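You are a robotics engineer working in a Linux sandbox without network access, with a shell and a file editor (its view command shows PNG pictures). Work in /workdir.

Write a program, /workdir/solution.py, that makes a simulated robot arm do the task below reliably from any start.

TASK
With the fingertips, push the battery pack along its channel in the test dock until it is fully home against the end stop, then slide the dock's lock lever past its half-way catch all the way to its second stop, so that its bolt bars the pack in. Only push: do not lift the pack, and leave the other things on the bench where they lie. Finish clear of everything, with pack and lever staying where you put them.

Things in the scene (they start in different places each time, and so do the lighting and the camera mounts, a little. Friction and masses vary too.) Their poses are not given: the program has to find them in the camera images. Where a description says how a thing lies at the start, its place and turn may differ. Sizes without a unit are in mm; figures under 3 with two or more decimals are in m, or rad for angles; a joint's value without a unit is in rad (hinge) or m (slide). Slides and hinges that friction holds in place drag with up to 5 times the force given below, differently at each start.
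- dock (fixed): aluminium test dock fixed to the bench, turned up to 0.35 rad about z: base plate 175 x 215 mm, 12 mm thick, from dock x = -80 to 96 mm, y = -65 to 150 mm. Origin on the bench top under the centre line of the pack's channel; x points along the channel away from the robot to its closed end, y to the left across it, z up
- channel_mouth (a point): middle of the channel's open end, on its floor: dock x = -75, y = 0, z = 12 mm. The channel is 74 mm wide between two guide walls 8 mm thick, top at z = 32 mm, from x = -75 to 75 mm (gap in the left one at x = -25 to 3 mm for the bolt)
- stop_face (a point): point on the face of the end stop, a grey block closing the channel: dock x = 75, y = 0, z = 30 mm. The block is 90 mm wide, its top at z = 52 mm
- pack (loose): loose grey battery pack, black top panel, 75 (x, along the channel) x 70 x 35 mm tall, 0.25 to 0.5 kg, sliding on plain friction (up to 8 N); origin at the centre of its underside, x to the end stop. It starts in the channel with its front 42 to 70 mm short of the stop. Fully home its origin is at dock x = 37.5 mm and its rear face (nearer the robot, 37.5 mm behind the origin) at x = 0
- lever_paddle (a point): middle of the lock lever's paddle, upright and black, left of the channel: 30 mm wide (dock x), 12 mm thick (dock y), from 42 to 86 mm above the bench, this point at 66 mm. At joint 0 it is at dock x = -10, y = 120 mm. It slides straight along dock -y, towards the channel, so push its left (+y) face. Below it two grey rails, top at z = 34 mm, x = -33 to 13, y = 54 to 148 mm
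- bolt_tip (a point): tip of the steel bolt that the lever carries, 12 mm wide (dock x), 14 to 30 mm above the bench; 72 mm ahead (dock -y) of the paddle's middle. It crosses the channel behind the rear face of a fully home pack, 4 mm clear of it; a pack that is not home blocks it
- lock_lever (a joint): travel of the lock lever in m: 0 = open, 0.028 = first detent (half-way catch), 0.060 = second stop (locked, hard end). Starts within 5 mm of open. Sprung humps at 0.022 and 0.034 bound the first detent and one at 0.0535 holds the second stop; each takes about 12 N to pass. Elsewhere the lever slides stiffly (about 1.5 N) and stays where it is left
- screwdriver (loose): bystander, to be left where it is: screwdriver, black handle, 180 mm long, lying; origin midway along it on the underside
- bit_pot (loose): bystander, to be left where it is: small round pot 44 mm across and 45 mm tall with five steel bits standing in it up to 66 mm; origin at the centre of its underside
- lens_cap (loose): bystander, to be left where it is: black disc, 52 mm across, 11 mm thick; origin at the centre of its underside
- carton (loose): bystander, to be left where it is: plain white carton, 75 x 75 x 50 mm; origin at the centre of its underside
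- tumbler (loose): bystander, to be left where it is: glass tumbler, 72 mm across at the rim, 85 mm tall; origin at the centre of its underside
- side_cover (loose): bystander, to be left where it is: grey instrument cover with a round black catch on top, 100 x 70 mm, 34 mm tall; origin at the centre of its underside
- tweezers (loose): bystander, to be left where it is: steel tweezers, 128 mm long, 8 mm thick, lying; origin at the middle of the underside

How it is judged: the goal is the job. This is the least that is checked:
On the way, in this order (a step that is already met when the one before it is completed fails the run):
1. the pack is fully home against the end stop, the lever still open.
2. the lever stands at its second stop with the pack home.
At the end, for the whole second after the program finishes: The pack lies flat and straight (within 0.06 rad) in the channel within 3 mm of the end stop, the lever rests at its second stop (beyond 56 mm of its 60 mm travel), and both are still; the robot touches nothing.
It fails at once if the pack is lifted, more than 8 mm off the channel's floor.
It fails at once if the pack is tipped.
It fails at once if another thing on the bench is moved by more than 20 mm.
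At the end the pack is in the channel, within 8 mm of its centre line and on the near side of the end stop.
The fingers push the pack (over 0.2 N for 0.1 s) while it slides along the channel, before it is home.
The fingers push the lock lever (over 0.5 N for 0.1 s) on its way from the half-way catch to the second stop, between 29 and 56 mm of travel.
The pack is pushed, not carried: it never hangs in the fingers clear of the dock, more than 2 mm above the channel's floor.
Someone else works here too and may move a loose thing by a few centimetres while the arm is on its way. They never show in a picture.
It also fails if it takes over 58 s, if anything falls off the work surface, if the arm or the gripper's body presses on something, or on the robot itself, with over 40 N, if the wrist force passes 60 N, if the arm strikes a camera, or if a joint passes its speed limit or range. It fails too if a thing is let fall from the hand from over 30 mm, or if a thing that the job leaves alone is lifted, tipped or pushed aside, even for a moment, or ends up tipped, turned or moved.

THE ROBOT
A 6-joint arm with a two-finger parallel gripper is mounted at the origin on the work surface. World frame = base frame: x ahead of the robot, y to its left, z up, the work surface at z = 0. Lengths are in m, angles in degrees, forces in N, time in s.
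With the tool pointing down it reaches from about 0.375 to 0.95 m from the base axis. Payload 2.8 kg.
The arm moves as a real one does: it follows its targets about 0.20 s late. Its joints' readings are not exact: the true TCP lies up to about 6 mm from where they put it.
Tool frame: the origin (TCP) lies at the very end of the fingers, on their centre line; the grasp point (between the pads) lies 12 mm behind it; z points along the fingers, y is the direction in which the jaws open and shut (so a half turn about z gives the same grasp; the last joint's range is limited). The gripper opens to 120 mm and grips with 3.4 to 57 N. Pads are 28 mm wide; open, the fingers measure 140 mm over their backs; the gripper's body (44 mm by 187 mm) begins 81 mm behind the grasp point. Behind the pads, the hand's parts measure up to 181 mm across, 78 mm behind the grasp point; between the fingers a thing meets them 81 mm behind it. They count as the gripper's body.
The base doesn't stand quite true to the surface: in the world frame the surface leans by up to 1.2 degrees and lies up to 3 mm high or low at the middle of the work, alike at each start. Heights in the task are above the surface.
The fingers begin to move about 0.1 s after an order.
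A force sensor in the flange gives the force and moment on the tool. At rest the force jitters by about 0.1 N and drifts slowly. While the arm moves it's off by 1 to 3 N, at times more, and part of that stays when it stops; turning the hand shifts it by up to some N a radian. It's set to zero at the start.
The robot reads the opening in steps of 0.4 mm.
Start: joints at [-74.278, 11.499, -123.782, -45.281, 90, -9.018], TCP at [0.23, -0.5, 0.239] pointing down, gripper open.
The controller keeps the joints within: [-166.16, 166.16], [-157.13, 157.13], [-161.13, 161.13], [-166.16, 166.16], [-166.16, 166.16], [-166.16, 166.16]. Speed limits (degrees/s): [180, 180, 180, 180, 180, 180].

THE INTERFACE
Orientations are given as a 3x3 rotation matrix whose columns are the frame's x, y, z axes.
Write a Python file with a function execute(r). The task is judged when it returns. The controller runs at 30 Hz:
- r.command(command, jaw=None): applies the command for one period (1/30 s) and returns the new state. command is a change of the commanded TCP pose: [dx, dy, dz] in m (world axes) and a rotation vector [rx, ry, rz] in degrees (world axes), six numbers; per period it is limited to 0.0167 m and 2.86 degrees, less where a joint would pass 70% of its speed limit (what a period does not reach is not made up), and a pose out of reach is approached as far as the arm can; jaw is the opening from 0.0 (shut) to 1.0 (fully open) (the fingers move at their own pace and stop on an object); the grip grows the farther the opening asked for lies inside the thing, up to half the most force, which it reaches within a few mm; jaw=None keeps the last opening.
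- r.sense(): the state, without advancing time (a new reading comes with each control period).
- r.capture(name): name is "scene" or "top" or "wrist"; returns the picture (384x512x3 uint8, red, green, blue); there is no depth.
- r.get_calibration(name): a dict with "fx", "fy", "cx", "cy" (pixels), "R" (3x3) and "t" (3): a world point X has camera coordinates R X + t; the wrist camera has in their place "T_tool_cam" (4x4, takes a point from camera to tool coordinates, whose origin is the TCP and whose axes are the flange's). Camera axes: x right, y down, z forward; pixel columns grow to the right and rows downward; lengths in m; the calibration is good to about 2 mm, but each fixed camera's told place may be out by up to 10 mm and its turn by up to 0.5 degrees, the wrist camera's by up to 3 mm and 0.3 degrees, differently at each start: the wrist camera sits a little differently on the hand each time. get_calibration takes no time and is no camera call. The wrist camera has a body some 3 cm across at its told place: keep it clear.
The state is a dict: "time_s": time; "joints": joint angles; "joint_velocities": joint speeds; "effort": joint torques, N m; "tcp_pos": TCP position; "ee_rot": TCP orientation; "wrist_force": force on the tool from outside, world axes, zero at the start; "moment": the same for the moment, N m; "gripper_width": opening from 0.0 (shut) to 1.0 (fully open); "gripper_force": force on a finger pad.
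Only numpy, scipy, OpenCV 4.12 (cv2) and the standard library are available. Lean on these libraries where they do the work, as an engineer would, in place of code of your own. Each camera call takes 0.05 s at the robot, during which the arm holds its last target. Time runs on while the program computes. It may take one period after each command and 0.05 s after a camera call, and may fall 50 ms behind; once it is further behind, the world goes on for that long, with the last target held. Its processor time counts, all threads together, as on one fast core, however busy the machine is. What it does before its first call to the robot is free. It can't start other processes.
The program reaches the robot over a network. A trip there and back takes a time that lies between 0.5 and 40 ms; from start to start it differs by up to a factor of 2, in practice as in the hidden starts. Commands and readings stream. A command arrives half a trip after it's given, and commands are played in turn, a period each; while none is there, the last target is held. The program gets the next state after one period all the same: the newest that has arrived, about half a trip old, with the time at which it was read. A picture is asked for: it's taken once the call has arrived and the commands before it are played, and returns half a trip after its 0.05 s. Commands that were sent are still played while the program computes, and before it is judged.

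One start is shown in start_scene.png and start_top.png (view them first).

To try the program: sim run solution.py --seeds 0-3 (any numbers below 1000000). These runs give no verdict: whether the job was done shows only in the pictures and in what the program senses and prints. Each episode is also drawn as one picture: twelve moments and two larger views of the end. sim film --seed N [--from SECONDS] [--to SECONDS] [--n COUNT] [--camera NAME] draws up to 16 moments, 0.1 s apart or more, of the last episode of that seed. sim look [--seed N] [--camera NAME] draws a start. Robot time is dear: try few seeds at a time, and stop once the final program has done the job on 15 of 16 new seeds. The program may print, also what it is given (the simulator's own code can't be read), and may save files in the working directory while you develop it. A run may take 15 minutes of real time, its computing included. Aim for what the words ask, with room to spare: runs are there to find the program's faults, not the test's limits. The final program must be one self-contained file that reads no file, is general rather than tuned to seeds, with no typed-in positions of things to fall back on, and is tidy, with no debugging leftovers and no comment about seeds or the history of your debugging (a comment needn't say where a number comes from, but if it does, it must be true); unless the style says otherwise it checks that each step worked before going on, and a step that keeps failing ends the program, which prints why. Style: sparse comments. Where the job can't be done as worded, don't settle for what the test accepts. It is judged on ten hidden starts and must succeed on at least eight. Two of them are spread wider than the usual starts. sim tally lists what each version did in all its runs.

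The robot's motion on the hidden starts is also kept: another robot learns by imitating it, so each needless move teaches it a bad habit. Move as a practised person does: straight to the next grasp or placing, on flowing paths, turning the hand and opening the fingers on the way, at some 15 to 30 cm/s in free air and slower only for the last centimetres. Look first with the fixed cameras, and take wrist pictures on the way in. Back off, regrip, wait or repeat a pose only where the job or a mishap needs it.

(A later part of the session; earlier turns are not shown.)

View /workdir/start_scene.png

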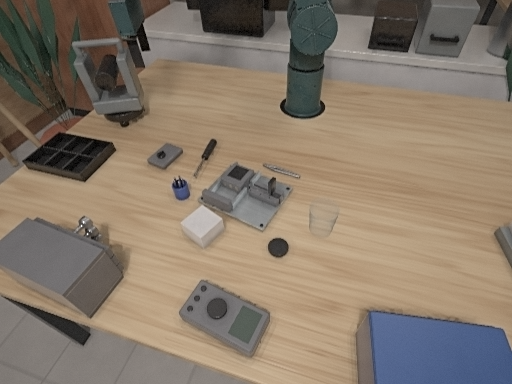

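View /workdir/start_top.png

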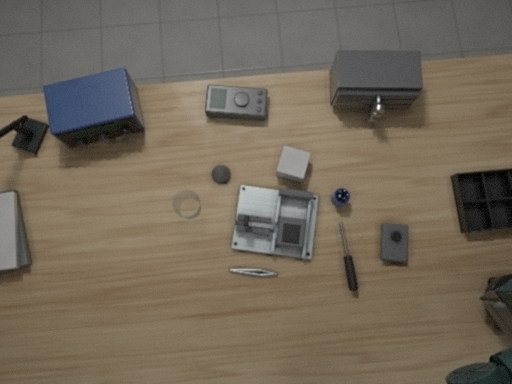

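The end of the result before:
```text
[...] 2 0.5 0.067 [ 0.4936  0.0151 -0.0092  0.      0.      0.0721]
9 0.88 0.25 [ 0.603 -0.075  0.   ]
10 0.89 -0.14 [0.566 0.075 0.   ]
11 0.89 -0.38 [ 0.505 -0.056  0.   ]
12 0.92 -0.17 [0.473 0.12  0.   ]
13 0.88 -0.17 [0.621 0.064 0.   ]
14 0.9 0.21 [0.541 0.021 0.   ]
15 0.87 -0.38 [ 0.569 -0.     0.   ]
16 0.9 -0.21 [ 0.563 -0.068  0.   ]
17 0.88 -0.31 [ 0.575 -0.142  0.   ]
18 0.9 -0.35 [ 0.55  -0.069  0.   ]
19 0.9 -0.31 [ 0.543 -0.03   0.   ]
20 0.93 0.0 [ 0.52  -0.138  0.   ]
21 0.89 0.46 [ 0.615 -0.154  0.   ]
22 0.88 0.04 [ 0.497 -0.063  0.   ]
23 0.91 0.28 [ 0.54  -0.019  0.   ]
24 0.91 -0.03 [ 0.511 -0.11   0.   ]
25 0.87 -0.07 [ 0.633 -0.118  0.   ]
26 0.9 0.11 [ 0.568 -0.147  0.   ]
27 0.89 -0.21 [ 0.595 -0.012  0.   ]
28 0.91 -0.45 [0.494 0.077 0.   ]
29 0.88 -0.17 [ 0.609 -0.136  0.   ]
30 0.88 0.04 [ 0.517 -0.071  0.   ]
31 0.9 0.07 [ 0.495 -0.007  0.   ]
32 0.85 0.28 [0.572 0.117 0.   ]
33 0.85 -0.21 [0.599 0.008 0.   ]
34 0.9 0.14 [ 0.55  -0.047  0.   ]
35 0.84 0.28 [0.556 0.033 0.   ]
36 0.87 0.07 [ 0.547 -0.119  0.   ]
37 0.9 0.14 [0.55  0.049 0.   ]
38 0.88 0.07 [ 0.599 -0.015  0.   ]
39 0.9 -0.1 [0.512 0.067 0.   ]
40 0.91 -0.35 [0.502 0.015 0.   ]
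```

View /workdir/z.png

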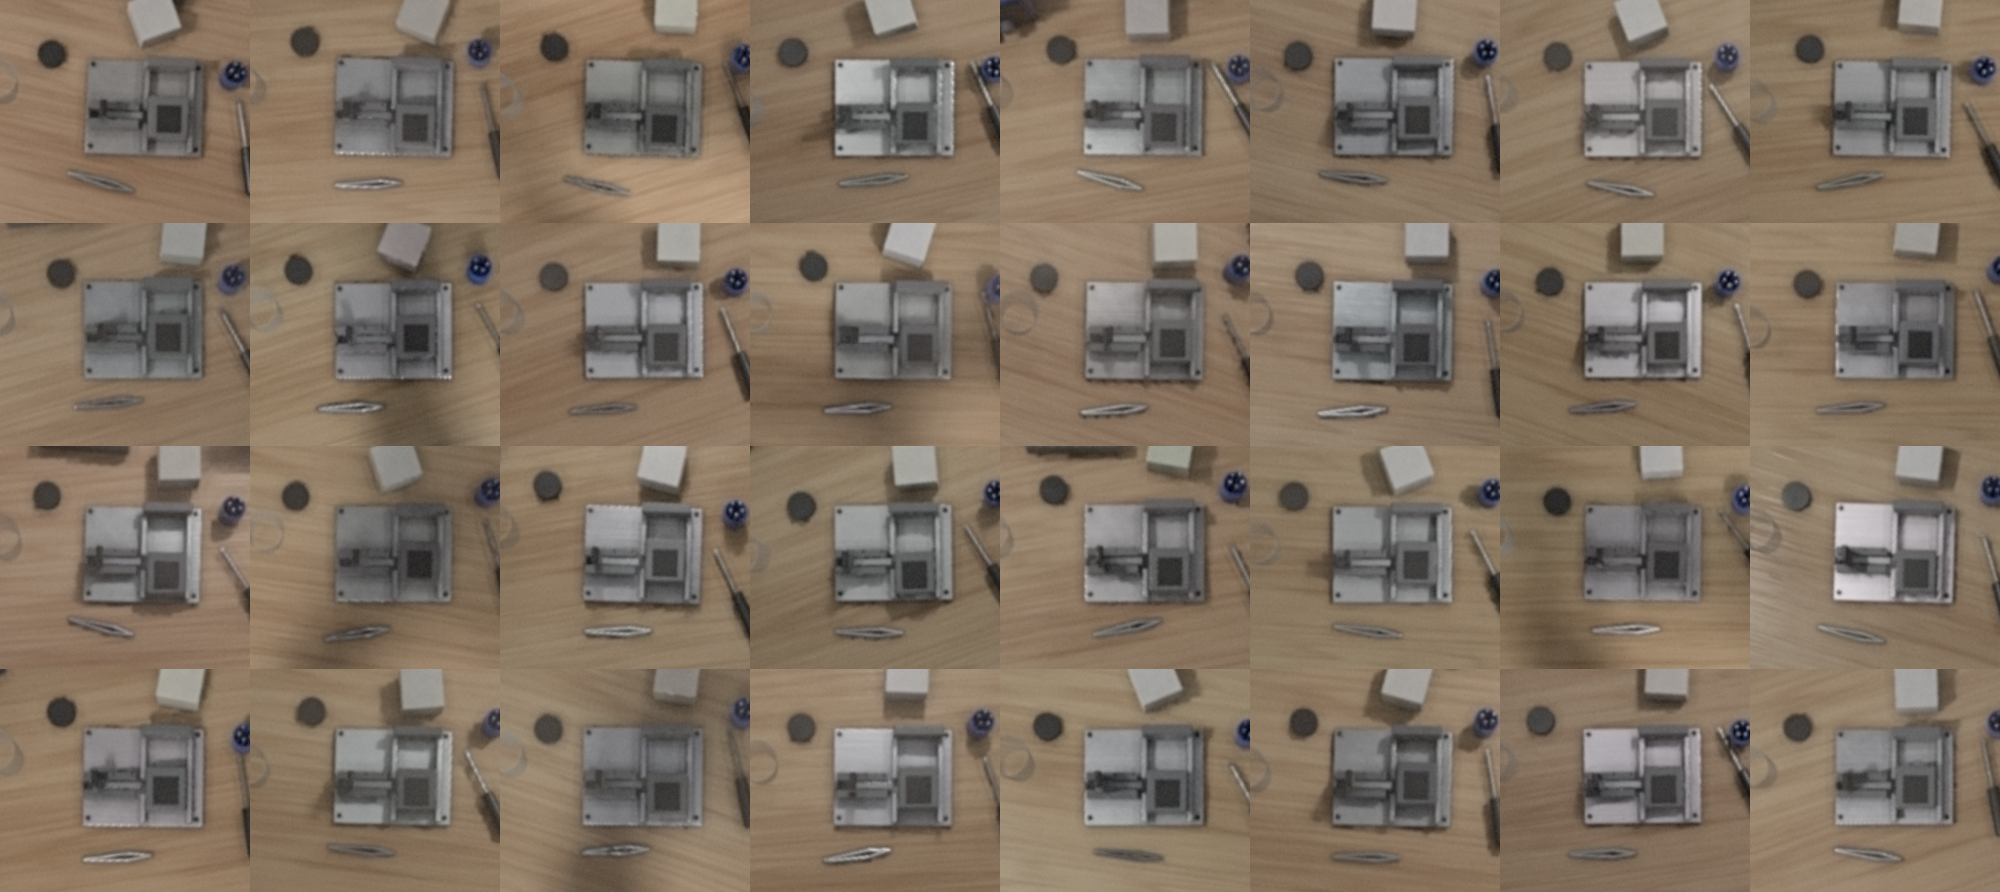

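```bash
cd /workdir; cat > solution.py <<'E'
"""Push the battery pack home in its dock, then slide the lock lever to its second stop."""
import cv2
import numpy as np
from scipy.spatial.transform import Rotation, Slerp

cv2.setNumThreads(1)

DT = 1 / 30
START_TCP = np.array([0.23, -0.5, 0.239])
MIN_REACH = 0.372
TOOL_LENGTH = 0.24
ACCEL = 0.7
PICTURE_AGE = 0.055
FINGER_HALF_X, FINGER_HALF_Y = 0.013, 0.010
BUMP_FORCE = 10.0
TRIES = 3

# Geometry in the dock frame.
PLATE_CENTRE = np.array([0.008, 0.0425, 0.0])
PLATE_HALF = (0.088, 0.1075)
FLOOR_Z = 0.012
NEAR_SCREWS = np.array([[-0.068, 0.142, 0.013], [-0.068, -0.055, 0.013]])
SCREW_RADIUS = 0.005
PACK_TOP = 0.047
PANEL_HALF = (0.025, 0.0225)
PANEL_FROM_REAR = 0.0335
PADDLE_TOP = np.array([-0.010, 0.120, 0.086])
PADDLE_HALF = (0.015, 0.006)
LEVER_TRAVEL = 0.060
PACK_PUSH_Z, LEVER_PUSH_Z = 0.026, 0.067
PACK_STOP_FORCE, LEVER_STOP_FORCE = 14.0, 27.0
X, Y, Z = np.eye(3)


class Failure(Exception):
    pass


def unit(v):
    return np.asarray(v, float) / np.linalg.norm(v)


class Dock:
    def __init__(self, origin, yaw):
        self.origin, self.yaw = origin, yaw
        self.R = Rotation.from_euler("z", yaw).as_matrix()

    def world(self, p):
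        return np.asarray(p) @ self.R.T + self.origin

    def local(self, p):
        return (p - self.origin) @ self.R


class View:
    """A picture with the camera's calibration at the moment it was taken."""

    def __init__(self, image, cal):
        self.image, self.R, self.t = image, np.asarray(cal["R"]), np.asarray(cal["t"])
        self.focal = np.array([cal["fx"], cal["fy"]])
        self.centre = np.array([cal["cx"], cal["cy"]])
        self.eye = -self.R.T @ self.t

    def rectify(self, frame, corner, shape, step):
        """Resample a level plane of the frame: rows run along its x, columns along its y."""
        K = np.array([[self.focal[0], 0, self.centre[0]], [0, self.focal[1], self.centre[1]], [0, 0, 1]])
        axes = self.R @ frame.R * step
        H = K @ np.column_stack([axes[:, 1], axes[:, 0], self.R @ frame.world(corner) + self.t])
        return cv2.warpPerspective(self.image, H, (int(shape[1]), int(shape[0])),
                                   flags=cv2.INTER_LINEAR | cv2.WARP_INVERSE_MAP,
                                   borderMode=cv2.BORDER_REPLICATE).astype(np.float32)

    def dark_marks(self, dock, centre, reach, half, step, count=1, disc=False):
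        """Best matches (score, dock point) for a dark level disc or rectangle near centre."""
        rim = 0.003 if disc else 0.005
        n = np.ceil((np.array(half) + rim) / step).astype(int)
        m = np.ceil(np.array(reach) / step).astype(int)
        u, v = np.mgrid[-n[0]:n[0] + 1, -n[1]:n[1] + 1] * step
        outside = np.hypot(u, v) - half[0] if disc else np.maximum(abs(u) - half[0], abs(v) - half[1])
        template = np.clip(outside / 0.001, -0.5, 0.5).astype(np.float32)
        patch = self.rectify(dock, centre - np.append((n + m) * step, 0), 2 * (n + m) + 1, step)
        patch = np.log(patch.mean(axis=2) + 10)
        score = cv2.matchTemplate(patch - patch.mean(), template, cv2.TM_CCOEFF_NORMED)
        marks = []
        for _ in range(count):
            _, best, _, (col, row) = cv2.minMaxLoc(score)
            marks.append((best, centre + np.append((np.array([row, col]) - m) * step, 0)))
            cv2.circle(score, (col, row), int(half[0] / step), -1, -1)
        return marks


def find_dock(view):
    """Rough dock pose from a fixed camera: a grey rectangle on the warm bench."""
    step, n = 0.004, 42
    corner = np.array([0.2, -0.55, FLOOR_Z])
    rgb = cv2.GaussianBlur(view.rectify(Dock(np.zeros(3), 0.0), corner, (200, 275), step), (0, 0), 0.6)
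    warmth = (rgb[..., 0] - rgb[..., 2]) / (rgb[..., 0] + rgb[..., 2] + 10)
    grey = np.clip(1.7 - 2 * warmth / np.median(warmth[warmth > 0.08]), 0, 1).astype(np.float32)
    x, y = np.mgrid[-n:n + 1, -n:n + 1] * step
    fits = []
    for yaw in np.arange(-0.7, 0.71, 0.035):
        c, s = np.cos(yaw), np.sin(yaw)
        d = np.maximum(abs(c * x + s * y) - PLATE_HALF[0], abs(c * y - s * x) - PLATE_HALF[1])
        inside, edge, around = d < 0, (d < 0) & (d > -0.02), (d > 0) & (d < 0.02)
        kernel = (inside / inside.sum() + edge / edge.sum()) / 2 - around / around.sum()
        _, score, _, (col, row) = cv2.minMaxLoc(cv2.matchTemplate(grey, kernel.astype(np.float32), cv2.TM_CCORR))
        fits.append((score, yaw, corner[0] + (row + n) * step, corner[1] + (col + n) * step))
    score, yaw, cx, cy = max(fits)
    if score < 0.55:
        return None
    return Dock(Dock(np.array([cx, cy, 0.0]), yaw).world(-PLATE_CENTRE), yaw)


def refine_dock(view, dock, reach):
    """Dock pose from the two near screws; their known spacing gives the height."""
    left, right = (view.dark_marks(dock, screw, (reach, reach), (SCREW_RADIUS,) * 2, 0.0005, count=4, disc=True)
                   for screw in NEAR_SCREWS)
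    span = NEAR_SCREWS[0] - NEAR_SCREWS[1]
    pairs = [(sa + sb, a, b) for sa, a in left for sb, b in right
             if min(sa, sb) > 0.5 and np.abs(a - b - span).max() < 0.012]
    if not pairs:
        return None
    _, a, b = max(pairs, key=lambda pair: pair[0])
    scale = np.linalg.norm(span) / np.linalg.norm(a - b)
    a, b = view.eye + scale * (dock.world([a, b]) - view.eye)
    yaw = np.arctan2(b[0] - a[0], a[1] - b[1])
    return Dock(Dock((a + b) / 2, yaw).world(-NEAR_SCREWS.mean(axis=0)), yaw)


def find_pack(view, dock):
    """Dock x of the pack's rear face, from its black panel."""
    centre = np.array([PANEL_FROM_REAR - 0.05, 0, PACK_TOP])
    (score, point), = view.dark_marks(dock, centre, (0.06, 0.008), PANEL_HALF, 0.0007)
    return point[0] - PANEL_FROM_REAR if score > 0.55 else None


def find_lever(view, dock):
    """Travel of the lever, from the black top of its paddle."""
    centre = PADDLE_TOP - Y * LEVER_TRAVEL / 2
    (score, point), = view.dark_marks(dock, centre, (0.005, 0.038), PADDLE_HALF, 0.0005)
    return PADDLE_TOP[1] - point[1] if score > 0.4 else None


class Arm:
    """Keeps the commanded pose and moves it along smooth paths, fingers shut."""

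    def __init__(self, r):
        self.r = r
        self.state = r.sense()
        x_axis = np.asarray(self.state["ee_rot"])[:, 0]
        self.pos = START_TCP.copy()
        self.rot = Rotation.from_euler("xz", [np.pi, np.arctan2(x_axis[1], x_axis[0])])
        self.vel = np.zeros(3)
        self.forces = [np.asarray(self.state["wrist_force"])]

    @property
    def tcp(self):
        return np.asarray(self.state["tcp_pos"])

    def force(self, samples):
        return np.mean(self.forces[-samples:], axis=0)

    def step(self, pos, rot=None):
        rot = self.rot if rot is None else rot
        turn = (rot * self.rot.inv()).as_rotvec(degrees=True)
        self.state = self.r.command(np.concatenate([pos - self.pos, turn]), jaw=0.0)
        self.forces.append(np.asarray(self.state["wrist_force"]))
        self.pos, self.rot, self.vel = pos, rot, (pos - self.pos) / DT

    def halt(self):
        """Take back the target's lead over the arm, which also unloads a contact."""
        goal = self.tcp
        count = int(np.linalg.norm(goal - self.pos) / 0.012) + 1
        for pos in np.linspace(self.pos, goal, count + 1)[1:]:
            self.step(pos)
        self.vel = np.zeros(3)

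    def glide(self, goal, arrive, speed, end_speed, leave=None, rot=None, guarded=False):
        """Curve to goal, arriving along a direction at end_speed. False if a guarded move bumps."""
        v = np.linalg.norm(self.vel)
        if leave is None:
            leave = self.vel if v > 0.005 else goal - self.pos
        handle = min(0.38 * np.linalg.norm(goal - self.pos), 0.09)
        controls = np.array([self.pos, self.pos + handle * unit(leave), goal - handle * unit(arrive), goal])
        u = np.linspace(0, 1, 120)[:, None]
        path = np.hstack([(1 - u) ** 3, 3 * u * (1 - u) ** 2, 3 * u * u * (1 - u), u ** 3]) @ controls
        arc = np.append(0, np.cumsum(np.linalg.norm(np.diff(path, axis=0), axis=1)))
        turn = Slerp([0, 1], Rotation.concatenate([self.rot, self.rot if rot is None else rot]))
        tare, s = self.force(6), 0.0
        while arc[-1] - s > max(0.9 * end_speed * DT, 1e-6):
            v = min(max(speed, v - ACCEL * DT), v + ACCEL * DT, np.sqrt(end_speed ** 2 + 2 * ACCEL * (arc[-1] - s)))
            s = min(s + v * DT, arc[-1])
            f = s / arc[-1]
            self.step(np.array([np.interp(s, arc, axis) for axis in path.T]), turn(f * f * (3 - 2 * f)))
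            if guarded and np.linalg.norm(self.force(1) - tare) > BUMP_FORCE:
                self.halt()
                return False
        if end_speed == 0:
            self.vel = np.zeros(3)
        return True

    def push(self, end, direction, stop_force, tare):
        """Push along a line, slowing for the stop expected at end, until the force says it is met."""
        v = max(self.vel @ direction, 0.0)
        while True:
            ahead = (end - self.pos) @ direction
            v = min(v + ACCEL * DT, np.clip(3.0 * ahead, 0.014, 0.06))
            aside = end - self.pos - ahead * direction
            self.step(self.pos + v * DT * direction + 0.3 * aside)
            load = self.force(1) - tare
            stopped = -load @ direction > stop_force or np.linalg.norm(load) > stop_force + 12
            if stopped or (self.tcp - end) @ direction > 0.010 or ahead < -0.025:
                short = (end - self.tcp) @ direction
                self.halt()
                return stopped and short < 0.008

    def look(self):
        before = self.state
        image = self.r.capture("wrist")
        after = self.state = self.r.sense()
        share = np.clip(1 - PICTURE_AGE / max(after["time_s"] - before["time_s"], 1e-3), 0, 1)
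        tool = np.eye(4)
        tool[:3, :3] = Slerp([0, 1], Rotation.from_matrix([before["ee_rot"], after["ee_rot"]]))(share).as_matrix()
        tool[:3, 3] = (1 - share) * np.asarray(before["tcp_pos"]) + share * self.tcp
        cal = self.r.get_calibration("wrist")
        to_camera = np.linalg.inv(tool @ np.asarray(cal["T_tool_cam"]))
        return View(image, dict(cal, R=to_camera[:3, :3], t=to_camera[:3, 3]))


class Job:
    def __init__(self, r):
        self.r = r
        self.arm = Arm(r)
        self.dock = None
        self.rear = None
        self.travel = 0.0
        self.lean = 0.0

    def glide(self, goal, arrive, speed, end_speed, leave=None, **options):
        R = self.dock.R
        return self.arm.glide(self.dock.world(goal), R @ arrive, speed, end_speed,
                              leave=None if leave is None else R @ leave, **options)

    def here(self):
        return self.dock.local(self.arm.pos)

    def behind_pack(self, gap):
        return self.rear - FINGER_HALF_X - (PACK_TOP - PACK_PUSH_Z) * np.tan(self.lean) - gap

    def hand(self):
        """Upright and square to the dock; leaning only as far as a dock close to the base demands."""
        radius = np.linalg.norm(self.dock.world([self.rear - 0.028, 0, 0])[:2])
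        self.lean = np.clip((MIN_REACH - radius) / TOOL_LENGTH, 0, 0.3)
        return Rotation.from_euler("xyz", [np.pi, self.lean, self.dock.yaw])

    def survey(self):
        for name in ("top", "scene") * 2:
            view = View(self.r.capture(name), self.r.get_calibration(name))
            self.dock = find_dock(view)
            self.rear = find_pack(view, self.dock) if self.dock else None
            if self.rear is not None:
                return
        raise Failure("the fixed cameras show no dock with a pack in it")

    def sight(self, reach):
        """Update dock and pack from a wrist picture; True if both were seen."""
        view = self.arm.look()
        dock = refine_dock(view, self.dock, reach)
        self.dock = dock or self.dock
        rear = find_pack(view, self.dock)
        self.rear = self.rear if rear is None else rear
        return dock is not None and rear is not None

    def approach(self):
        rot = self.hand()
        self.glide([self.behind_pack(0.012), -0.018, 0.16], [0, 0.5, -1], 0.28, 0.16, rot=rot)
        if self.sight(0.035):
            return
        for y in (0.02, 0.0):
            self.glide([self.behind_pack(0.012), y, 0.16 + y], Y, 0.15, 0)
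            if self.sight(0.045):
                return
        raise Failure("the wrist camera cannot make out the dock's screws and the pack")

    def descend_to_pack(self):
        rot = self.hand()
        self.glide([self.behind_pack(0.014), 0, 0.08], -Z, 0.17, 0.11, rot=rot)
        self.sight(0.010)
        if self.here()[0] > self.behind_pack(0.009):
            rot = self.hand()
            self.glide([self.behind_pack(0.016), 0, 0.065], -Z, 0.12, 0.05, leave=-X, rot=rot)
        return self.glide([self.behind_pack(0.013), 0, PACK_PUSH_Z + 0.010], -Z, 0.11, 0.06, guarded=True)

    def seat_pack(self):
        for _ in range(TRIES):
            stopped = False
            if self.descend_to_pack():
                tare = self.arm.force(6)
                self.glide([self.behind_pack(0.003), 0, PACK_PUSH_Z], X, 0.06, 0.05)
                home = self.dock.world([self.behind_pack(0) - self.rear, 0, PACK_PUSH_Z])
                stopped = self.arm.push(home, self.dock.R @ X, PACK_STOP_FORCE, tare)
            x = self.here()[0]
            self.glide([x - 0.014, 0.045, 0.108], [0.1, 1, 0.5], 0.2, 0.17, leave=[-1, 0, 1.2])
            seen = self.sight(0.010)
            if (seen or stopped) and self.rear > (-0.005 if stopped else -0.002):
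                return
            print(f"pack not home: {-1000 * self.rear:.0f} mm short")
        raise Failure("the pack will not go home")

    def lock_lever(self):
        x = PADDLE_TOP[0] + 0.01 * np.tan(self.lean)
        open_y = PADDLE_TOP[1] + PADDLE_HALF[1] + FINGER_HALF_Y
        for _ in range(TRIES):
            touch = open_y - self.travel
            stopped = False
            self.glide([x, touch - 0.012, 0.116], [0, 1, -0.2], 0.2, 0.12)
            if self.glide([x, touch + 0.016, 0.082], -Z, 0.12, 0.07, guarded=True):
                tare = self.arm.force(6)
                self.glide([x, touch + 0.004, LEVER_PUSH_Z], -Y, 0.07, 0.05)
                locked = self.dock.world([x, open_y - LEVER_TRAVEL, LEVER_PUSH_Z])
                stopped = self.arm.push(locked, self.dock.R @ -Y, LEVER_STOP_FORCE, tare)
            self.glide([x - 0.03, self.here()[1] + 0.008, 0.145], [-0.5, -0.1, 1], 0.18, 0, leave=[0, 1, 0.9])
            view = self.arm.look()
            travel, rear = find_lever(view, self.dock), find_pack(view, self.dock)
            if rear is not None and rear < -0.007:
                self.rear = rear
                return False
            if travel is None:
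                if stopped:
                    return True
            elif travel > LEVER_TRAVEL - (0.009 if stopped else 0.003):
                return True
            else:
                self.travel = max(travel - 0.004, 0.0)
            print("lever not at its second stop")
        raise Failure("the lever will not reach its second stop")

    def run(self):
        self.survey()
        self.approach()
        for _ in range(2):
            self.seat_pack()
            if self.lock_lever():
                return
            print("the pack has left its stop")
        raise Failure("the pack does not stay home")


def execute(r):
    job = Job(r)
    try:
        job.run()
        print("pack home, lever locked")
    except Failure as failure:
        job.arm.halt()
        print("stopped:", failure)
E
cat > tail.txt <<'E'

import pickle as _pk
_exec=execute
_ev=[];_log=[];_views=[]
def _wrap(name):
    f=globals()[name]
    def g(*a,**k):
        o=f(*a,**k); _ev.append((name,len(_log),(o.origin,o.yaw) if isinstance(o,Dock) else o)); return o
    globals()[name]=g
for _n in('find_dock','refine_dock','find_pack','find_lever'):_wrap(_n)
_dm=View.dark_marks
def _dm2(s,*a,**k):
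    o=_dm(s,*a,**k);_ev.append(('score',len(_log),[round(m[0],2) for m in o[:2]]));return o
View.dark_marks=_dm2
_vi=View.__init__
def _vi2(s,im,cal): _vi(s,im,cal);_views.append((im,cal,len(_log)))
View.__init__=_vi2
_st=Arm.step
def _st2(s,*a,**k): _st(s,*a,**k);_log.append((s.pos,s.state))
Arm.step=_st2
_pu=Arm.push
def _pu2(s,end,d,f,tare):
    i=len(_log);o=_pu(s,end,d,f,tare);_ev.append(('push',len(_log),(i,end,d,tare,o)));return o
Arm.push=_pu2
def execute(r):
    import time
    try:_exec(r)
    finally:_pk.dump((_ev,_log,_views),open('d/r_%d.pkl'%int(time.time()*1000),'wb'))
E
cat > rep.py <<'E'
import pickle,glob,sys,numpy as np,cv2
import matplotlib;matplotlib.use('Agg');import matplotlib.pyplot as plt
E
python3 rep.py; cat solution.py tail.txt > dev.py; sim run dev.py --seeds 1
```

```text
seed 1: ran (12.21 s)
  peaks (forces smoothed over 0.04 s; joint_speed as a share of its limit): {'wrist_N': 31.43, 'joint_speed': 0.29}
  printed:
    pack home, lever locked
seed 1 drawn, picture: /workdir/pics/film_3_1.png
1 run
Traceback (most recent call last):
  File "/workdir/rep.py", line 2, in <module>
    import matplotlib;matplotlib.use('Agg');import matplotlib.pyplot as plt
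    ^^^^^^^^^^^^^^^^^
ModuleNotFoundError: No module named 'matplotlib'
```

View /workdir/pics/film_3_1.png

```bash
cd /workdir; cat > rep.py <<'E'
import pickle,glob,sys,numpy as np,cv2
from solution import *
np.set_printoptions(precision=1,suppress=True,linewidth=190)
N=int(sys.argv[1]);full=len(sys.argv)>2;rows=[]
for f in sorted(glob.glob('d/r_*'))[-N:]:
    ev,log,views=pickle.load(open(f,'rb'));line=[];D=None
    for n,i,o in ev:
        if n.endswith('dock'):
            if o:D=Dock(*o)
            line.append(f"\n  {n[:4]} "+(f"{o[0]*1e3} {np.degrees(o[1]):.1f}" if o else 'NONE'))
        elif n=='score':line.append(str(o))
        elif n=='push':
            i0,end,d,tare,ok=o;F=np.array([-(l[1]['wrist_force']-tare)@d for l in log[i0:i+5]]);P=np.array([(l[1]['tcp_pos']-end)@d for l in log[i0:i+5]])*1e3
            far=F[P<-6];line.append(f"\n  PUSH ok={ok} maxpos {P.max():.1f} Fmax {F.max():.1f} Fmax en route {far.max():.1f} med {np.median(far):.1f} z {D.local(log[i-3][1]['tcp_pos'])[2]*1e3:.1f}")
        else:line.append(f"{n[5:]}={o*1e3:.1f}" if o is not None else n+' NONE')
    Q=np.array([D.local(l[1]['tcp_pos']) for l in log])
    k=max(i for n,i,o in ev if n=='push');m=(abs(Q[:k,1]-.12)<.016)&(np.arange(k)<np.argmax(Q[:k,1]))
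    print(f,*line,'\n  minz over paddle',(Q[:k][m,2].min()*1e3).round(1),'max y',(Q[:,1].max()*1e3).round(1),'j3',min(l[1]['joints'][2] for l in log).round(1))
    if full:
        for j,l in enumerate(log):
            if j>50 and (j%2==0):print(j,round(l[1]['time_s'],2),D.local(l[0])*1e3,Q[j]*1e3,l[1]['wrist_force']@D.R)
    I=[v[0] for v in views][-4:];I+=[I[0]*0]*(4-len(I));rows.append(cv2.hconcat(I))
cv2.imwrite('z.png',cv2.resize(cv2.vconcat(rows),None,fx=.75 if N>2 else 1,fy=.75 if N>2 else 1,interpolation=cv2.INTER_AREA)[...,::-1])
E
python3 rep.py 1 f
```

View /workdir/z.png

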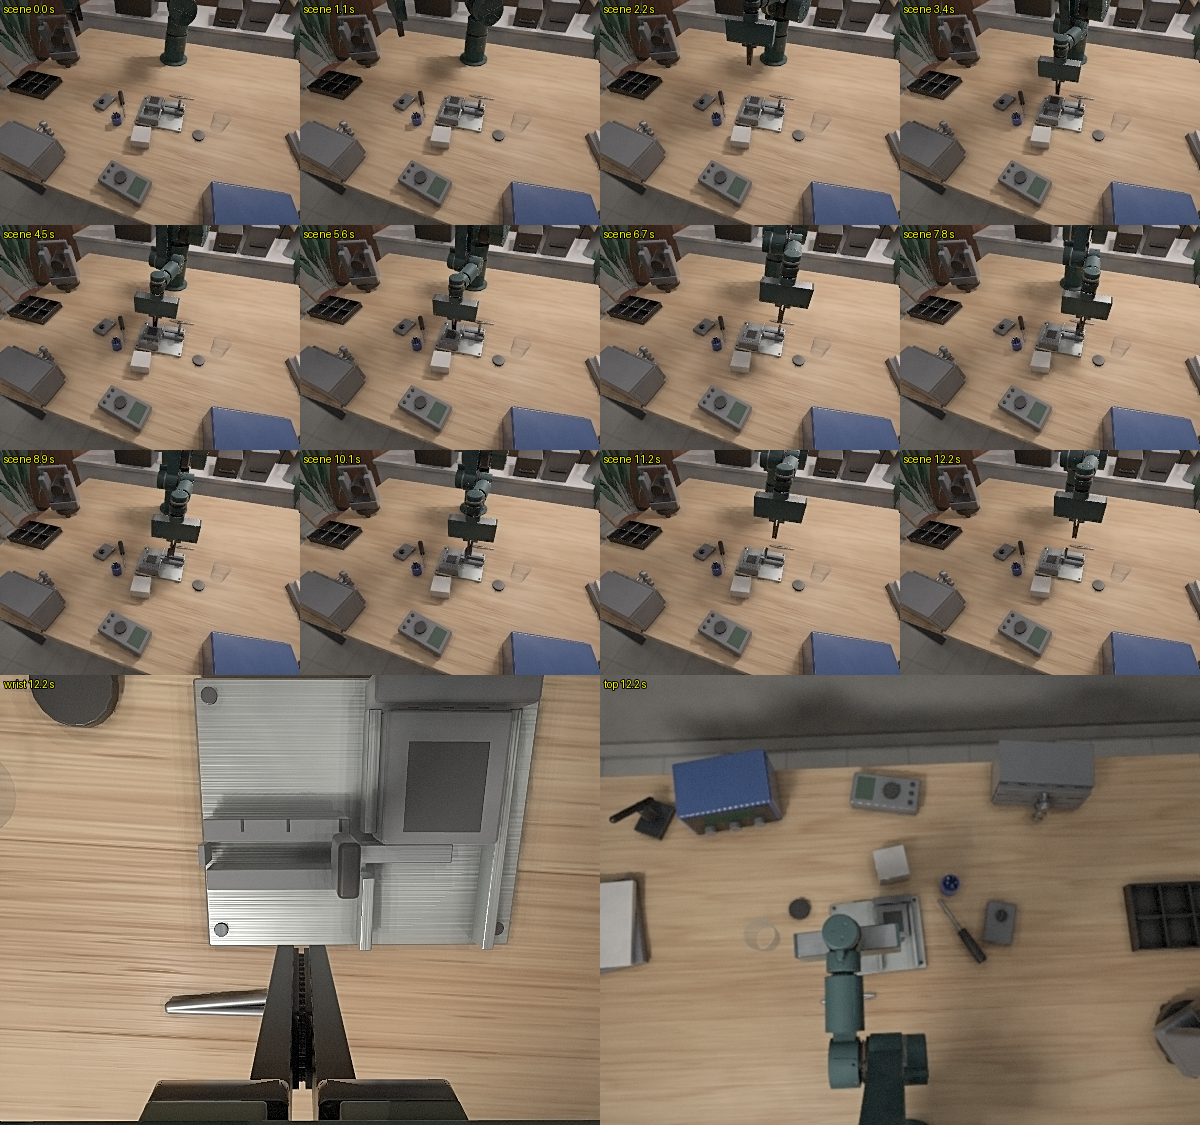

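```text
d/r_1799223219250.pkl 
  find [487.  19.   0.] 4.0 [0.94] pack=-62.6 [0.86, 0.54] [0.65, 0.56] 
  refi [492.3   9.3  -8.9] 3.7 [0.95] pack=-64.7 [0.75, 0.28] [0.83, 0.43] 
  refi [492.6  10.   -6.9] 3.9 [0.89] pack=-64.7 
  PUSH ok=True maxpos -0.8 Fmax 20.1 Fmax en route 4.7 med 1.0 z 25.4 [0.67, 0.3] [0.85, 0.48] 
  refi [491.9   8.2  -7.5] 3.9 [0.75] pack=-3.1 
  PUSH ok=True maxpos 1.9 Fmax 29.3 Fmax en route 21.8 med 9.5 z 67.5 [0.71] lever=60.5 [0.87] pack=-2.4 
  minz over paddle 112.7 max y 150.7 j3 -152.5
52 1.82 [-117.7  -85.5  211.3] [-138.5 -139.2  223.8] [2.  3.3 2.4]
54 1.89 [-111.   -68.7  206.5] [-131.1 -122.5  221.5] [1.2 2.3 1.7]
56 1.96 [-104.7  -52.1  200.7] [-124.1 -105.5  218.2] [1.5 2.9 0.6]
58 2.02 [-99.  -36.  193.4] [-117.1  -88.8  214.3] [1.9 2.8 0.6]
60 2.09 [-94.4 -21.3 184. ] [-110.3  -72.1  209.7] [2.3 3.1 0.4]
62 2.16 [-92.  -10.8 173.5] [-103.7  -55.8  203.9] [2.  3.8 0.1]
64 2.29 [-91.5  -4.6 163.3] [-94.  -27.1 187.6] [3.6 5.1 1.5]
66 2.36 [-91.1  -0.2 152.9] [-93.1 -17.6 178.9] [1.2 3.8 0. ]
68 2.42 [-90.9   2.6 141.9] [-90.7 -11.5 173.3] [1.6 3.1 1.5]
70 2.49 [-90.8   3.7 130.6] [-89.   -6.5 165.9] [1.8 4.5 1.1]
72 2.56 [-90.9   3.6 119.3] [-88.3  -2.5 156.5] [1.9 4.6 0.5]
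74 2.62 [-91.    2.9 108. ] [-87.8   0.2 146.1] [1.5 4.5 1.8]
76 2.69 [-91.1   2.   96.7] [-87.4   1.5 135.2] [1.9 3.8 1.6]
78 2.76 [-91.2   1.4  85.4] [-87.2   1.9 124. ] [1.2 3.3 2.2]
80 2.9 [-91.2   1.3  76.4] [-87.1   1.8  99.9] [1.2 4.1 0.1]
82 2.97 [-91.    1.2  69. ] [-88.3   2.1  90.9] [0.7 3.8 0. ]
84 3.03 [-90.7   1.3  61.7] [-87.4   2.   85.4] [3.  3.7 1.2]
86 3.1 [-90.4   1.5  54.4] [-88.2   2.3  78.8] [1.1 3.8 0.8]
88 3.17 [-90.1   1.6  47. ] [-89.3   2.4  71.7] [1.6 3.2 1.1]
90 3.23 [-89.9   1.7  39.7] [-90.8   3.   64.1] [ 1.7  3.8 -0.4]
92 3.3 [-89.6   1.7  34.6] [-90.3   2.7  56.9] [1.  3.2 0.7]
94 3.37 [-88.    1.7  30.9] [-90.    2.7  49.7] [1.2 4.1 0.7]
96 3.43 [-85.1   1.7  28.2] [-90.    2.7  43.1] [1.9 3.5 0.9]
98 3.5 [-81.4   1.7  26.7] [-89.4   2.5  37.7] [ 1.7  4.1 -0.6]
100 3.57 [-77.9   1.7  26.6] [-87.5   2.2  33.6] [0.9 3.3 0. ]
102 3.63 [-73.9   1.7  26.6] [-84.7   2.1  30.6] [ 1.4  3.3 -0.7]
104 3.7 [-69.9   1.7  26.6] [-80.1   1.8  29.7] [ 1.   3.4 -1. ]
106 3.77 [-65.9   1.7  26.6] [-75.6   1.5  29.4] [-3.2  6.2  6.8]
108 3.83 [-61.9   1.7  26.6] [-73.7   1.9  27.1] [-0.8  3.5  1.5]
110 3.9 [-57.9   1.7  26.6] [-70.9   2.3  25.3] [-0.6  3.5  2.6]
112 3.97 [-53.9   1.7  26.6] [-67.8   2.4  24.3] [-1.   3.5  1.3]
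114 4.03 [-49.9   1.7  26.6] [-63.6   2.5  24.2] [ 0.3  4.4 -1. ]
116 4.1 [-45.9   1.7  26.6] [-59.4   2.5  24.5] [ 0.2  3.8 -1.2]
118 4.17 [-41.9   1.7  26.6] [-55.    2.4  25. ] [ 0.1  3.8 -0.4]
120 4.23 [-37.9   1.7  26.6] [-50.8   2.3  25.3] [ 0.7  3.  -0.8]
122 4.3 [-33.9   1.7  26.6] [-46.6   2.3  25.5] [ 0.4  3.8 -0.3]
124 4.37 [-29.9   1.7  26.6] [-42.5   2.2  25.7] [0.4 3.3 0.1]
126 4.43 [-26.6   1.7  26.6] [-38.5   2.2  25.8] [ 0.5  3.1 -0.5]
128 4.5 [-23.8   1.7  26.6] [-34.5   2.2  25.8] [1.  3.4 0.4]
130 4.57 [-21.6   1.7  26.6] [-30.6   2.2  25.9] [ 1.3  3.8 -0.4]
132 4.63 [-19.8   1.7  26.6] [-27.4   2.1  26. ] [ 1.2  3.5 -0.2]
134 4.7 [-18.4   1.7  26.6] [-24.6   2.1  26. ] [ 0.4  3.2 -0.8]
136 4.77 [-17.2   1.7  26.6] [-22.4   2.2  26. ] [0.7 4.1 0. ]
138 4.83 [-16.2   1.7  26.6] [-20.5   2.2  26. ] [0.7 3.6 0.3]
140 4.9 [-15.3   1.7  26.6] [-18.9   2.2  26. ] [0.3 3.5 0.1]
142 4.97 [-14.4   1.7  26.6] [-17.6   2.2  26. ] [ 0.4  2.7 -0.7]
144 5.03 [-13.4   1.7  26.6] [-16.5   2.2  26. ] [0.5 3.4 0. ]
146 5.1 [-12.5   1.7  26.6] [-15.5   2.1  26. ] [ 0.7  4.2 -0.4]
148 5.17 [-11.6   1.7  26.6] [-14.5   2.2  26. ] [0.5 4.1 0.2]
150 5.23 [-10.6   1.7  26.6] [-13.5   2.2  26. ] [ 0.7  4.8 -0. ]
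152 5.3 [-9.7  1.7 26.6] [-13.1   1.9  26. ] [-3.9  3.6  4.4]
154 5.37 [-8.8  1.7 26.6] [-13.1   1.9  26. ] [-9.7  4.1 11.4]
156 5.43 [-13.    1.9  26. ] [-13.1   1.9  26. ] [-15.    3.7  17.2]
158 5.5 [-14.5   1.9  27.8] [-13.    1.9  26. ] [-18.6   3.5  20. ]
160 5.57 [-17.7   2.1  32.2] [-13.    1.9  26. ] [-18.6   4.1  21. ]
162 5.63 [-21.9   2.9  39.6] [-13.1   1.9  26. ] [-9.6  2.4  4.5]
164 5.7 [-26.1   4.8  50.3] [-13.6   2.2  28. ] [-2.4  1.5 -4. ]
166 5.77 [-28.9   8.6  62.8] [-14.7   3.4  33.8] [ 1.4  5.  -1. ]
168 5.83 [-30.1  13.9  74.9] [-16.8   3.6  42.4] [2.2 3.4 0.3]
170 5.9 [-30.   20.8  86.3] [-20.3   5.4  51.9] [ 0.5  3.7 -0.5]
172 5.97 [-29.1  29.5  96.3] [-22.2   8.9  63.2] [ 0.2  3.1 -0. ]
174 6.03 [-27.8  39.8 104.6] [-23.1  14.   74.7] [1.3 2.2 1.7]
176 6.17 [-26.3  51.3 111.2] [-22.4  29.3  95.8] [1.9 2.5 1.1]
178 6.23 [-23.6  63.4 116.2] [-22.5  36.9 103. ] [1.8 4.5 1.3]
180 6.3 [-19.9  75.8 119.2] [-24.3  43.9 106.9] [ 1.9  2.7 -0.1]
182 6.37 [-15.9  88.5 120.3] [-25.3  53.2 110.4] [ 0.7  2.7 -1. ]
184 6.43 [-12.6 101.4 119.6] [-22.5  63.6 114.6] [2.2 3.8 0.8]
186 6.5 [-10.5 114.2 117.8] [-19.   75.1 117.6] [1.6 2.4 0.6]
188 6.57 [-10. 124. 116.] [-15.7  87.3 119. ] [1.6 3.5 0.4]
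190 6.63 [ -9.9 131.6 113.6] [-12.4  99.6 120.8] [2.1 3.4 0.5]
192 6.7 [ -9.8 138.5 109.5] [ -9.3 111.  121.8] [0.6 2.  1.8]
194 6.77 [ -9.9 144.2 104. ] [ -8.7 120.9 120. ] [1.7 3.3 1.7]
196 6.83 [ -9.9 148.5  97.3] [ -9.4 129.3 115.7] [1.6 4.  0.1]
198 6.9 [-10.  151.2  89.7] [-10.5 136.5 109.8] [ 1.6  3.4 -0.2]
200 6.97 [-10.  152.   82.4] [ -9.9 142.3 104.1] [1.7 4.  1.7]
202 7.03 [-10.  151.5  77.5] [-10.  146.6  97.1] [1.7 3.6 0.1]
204 7.1 [-10.  149.8  73.2] [-10.5 149.3  90. ] [1. 4. 1.]
206 7.17 [-10.  146.8  69.6] [-10.7 150.6  83.6] [ 1.4  4.5 -0.2]
208 7.23 [-10.  142.8  67.4] [-10.5 150.5  78.4] [1.9 3.  0.3]
210 7.3 [-10.  138.5  67. ] [-10.6 150.6  74.1] [ 1.2  3.4 -0.1]
212 7.37 [-10.  134.5  67. ] [-10.2 149.   70.8] [1.1 3.6 1.3]
214 7.43 [-10.  130.5  67. ] [ -8.8 145.4  69.2] [1.4 4.3 0.2]
216 7.5 [-10.  126.5  67. ] [ -7.2 141.2  68.8] [1.4 4.  1.1]
218 7.57 [-10.  122.5  67. ] [ -6.1 136.8  68.8] [1.6 3.9 0.9]
220 7.63 [-10.  118.5  67. ] [ -6.8 133.4  68.3] [3.2 8.  2. ]
222 7.7 [-10.  114.5  67. ] [ -6.9 130.9  68.4] [ 4.9 10.4  0.6]
224 7.77 [-10.  110.5  67. ] [ -6.9 126.4  68.3] [4.1 9.4 2.3]
226 7.83 [-10.  106.5  67. ] [ -6.9 122.4  68.2] [ 2.9 10.3  2.5]
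228 7.9 [-10.  102.5  67. ] [ -6.9 118.4  68.2] [2.8 9.8 3.4]
230 7.97 [-10.   98.5  67. ] [ -7.  117.6  68.3] [ 3.6 17.2  5.1]
232 8.03 [-10.   94.5  67. ] [ -6.9 116.5  68.4] [ 1.4 23.7  7.1]
234 8.1 [-10.  91.  67.] [ -7.  112.2  68.4] [ 1.2 20.5  7.4]
236 8.17 [-10.   88.1  67. ] [ -6.9 104.9  68.1] [-1.  15.6 11.3]
238 8.23 [-10.   85.8  67. ] [ -6.9 104.6  68.2] [-0.2 24.2  9.9]
240 8.3 [-10.  84.  67.] [ -7.  101.6  68.2] [-0.3 22.6 10.9]
242 8.37 [-10.   82.5  67. ] [-7.1 92.4 67.7] [0.7 6.1 7.2]
244 8.43 [-10.   81.2  67. ] [-7.1 90.8 67.6] [ 3.4 11.5  2.4]
246 8.5 [-10.   80.2  67. ] [-7.1 88.  67.6] [2.7 8.8 5. ]
248 8.57 [-10.   79.3  67. ] [-7.1 86.6 67.6] [1.9 9.4 5. ]
250 8.63 [-10.   78.4  67. ] [-7.1 86.5 67.6] [ 1.6 13.6  6.2]
252 8.7 [-10.   77.4  67. ] [-7.1 86.2 67.6] [ 1.3 15.7  6.6]
254 8.77 [-10.   76.5  67. ] [-7.1 86.1 67.7] [ 1.8 17.6  7.2]
256 8.83 [-10.   75.6  67. ] [-7.1 85.9 67.7] [ 0.8 18.9  8.1]
258 8.9 [-10.   74.6  67. ] [-7.1 85.7 67.7] [ 0.7 20.4  8.8]
260 8.97 [-10.   73.7  67. ] [-7.1 85.4 67.7] [ 0.3 21.7  8.8]
262 9.03 [-10.   72.8  67. ] [-7.1 85.  67.7] [ 0.7 22.2  9. ]
264 9.1 [-10.   71.8  67. ] [-7.1 84.3 67.8] [ 0.3 22.6  9.7]
266 9.17 [-10.   70.9  67. ] [-7.1 83.  67.8] [ 0.2 21.2  9.9]
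268 9.23 [-10.  70.  67.] [-7.2 79.2 67.7] [ 2.  13.1  7.3]
270 9.3 [-10.  69.  67.] [-7.3 74.5 67.2] [2.2 8.3 5.2]
272 9.37 [-10.   68.1  67. ] [-7.4 74.4 67.2] [ 3.7 10.1  3.9]
274 9.43 [-10.   67.2  67. ] [-7.4 74.1 67.3] [ 4.7 12.4  3.4]
276 9.5 [-10.   66.2  67. ] [-7.4 74.1 67.3] [ 4.2 15.1  4.9]
278 9.57 [-10.   65.3  67. ] [-7.4 74.1 67.3] [ 4.  17.3  6.3]
280 9.63 [-10.   64.4  67. ] [-7.4 74.1 67.3] [ 3.8 20.1  7.1]
282 9.7 [-10.   63.4  67. ] [-7.4 74.1 67.3] [ 3.5 21.8  7.7]
284 9.77 [-10.   62.5  67. ] [-7.4 74.1 67.4] [ 3.  23.4  8.5]
286 9.83 [-10.   61.6  67. ] [-7.4 74.1 67.4] [ 2.4 25.1  8.8]
288 9.9 [-10.   60.6  67. ] [-7.4 74.1 67.4] [ 1.7 26.9  9.1]
290 9.97 [-10.   59.7  67. ] [-7.4 74.1 67.5] [ 1.5 28.4  9.3]
292 10.03 [-10.   58.8  67. ] [-7.3 74.1 67.5] [ 1.5 30.3 10.4]
294 10.1 [-8.7 66.2 67.3] [-7.3 74.2 67.5] [ 1.3 32.2 11.1]
296 10.17 [-7.3 74.7 68. ] [-7.3 74.2 67.5] [ 1.1 33.3 12.8]
298 10.23 [-7.5 77.5 70.8] [-7.3 74.2 67.5] [ 2.3 29.6 10.7]
300 10.3 [-8.2 81.7 76.3] [-7.5 74.2 67.4] [ 8.2 18.6  2.8]
302 10.37 [-10.6  86.   85.1] [-7.9 74.2 67.4] [10.1 10.5 -1. ]
304 10.43 [-14.8  88.1  96.1] [-11.1  74.3  68.4] [1.1 2.8 0. ]
306 10.5 [-19.9  87.9 106.9] [-10.7  78.   74.2] [ 2.8  3.9 -1.4]
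308 10.57 [-25.4  86.6 117.5] [-10.2  81.   84.1] [ 2.6  3.8 -0.4]
310 10.63 [-31.1  84.7 127.9] [-14.   82.9  93.6] [ 1.7  4.  -0.4]
312 10.7 [-35.8  83.2 136.8] [-18.4  83.2 103.9] [2.  3.4 0.5]
314 10.77 [-38.8  82.4 142.7] [-23.3  83.6 114.4] [1.  4.2 0.1]
316 10.83 [-40.   82.1 145. ] [-28.1  83.8 124.4] [1.1 4.5 0.7]
```

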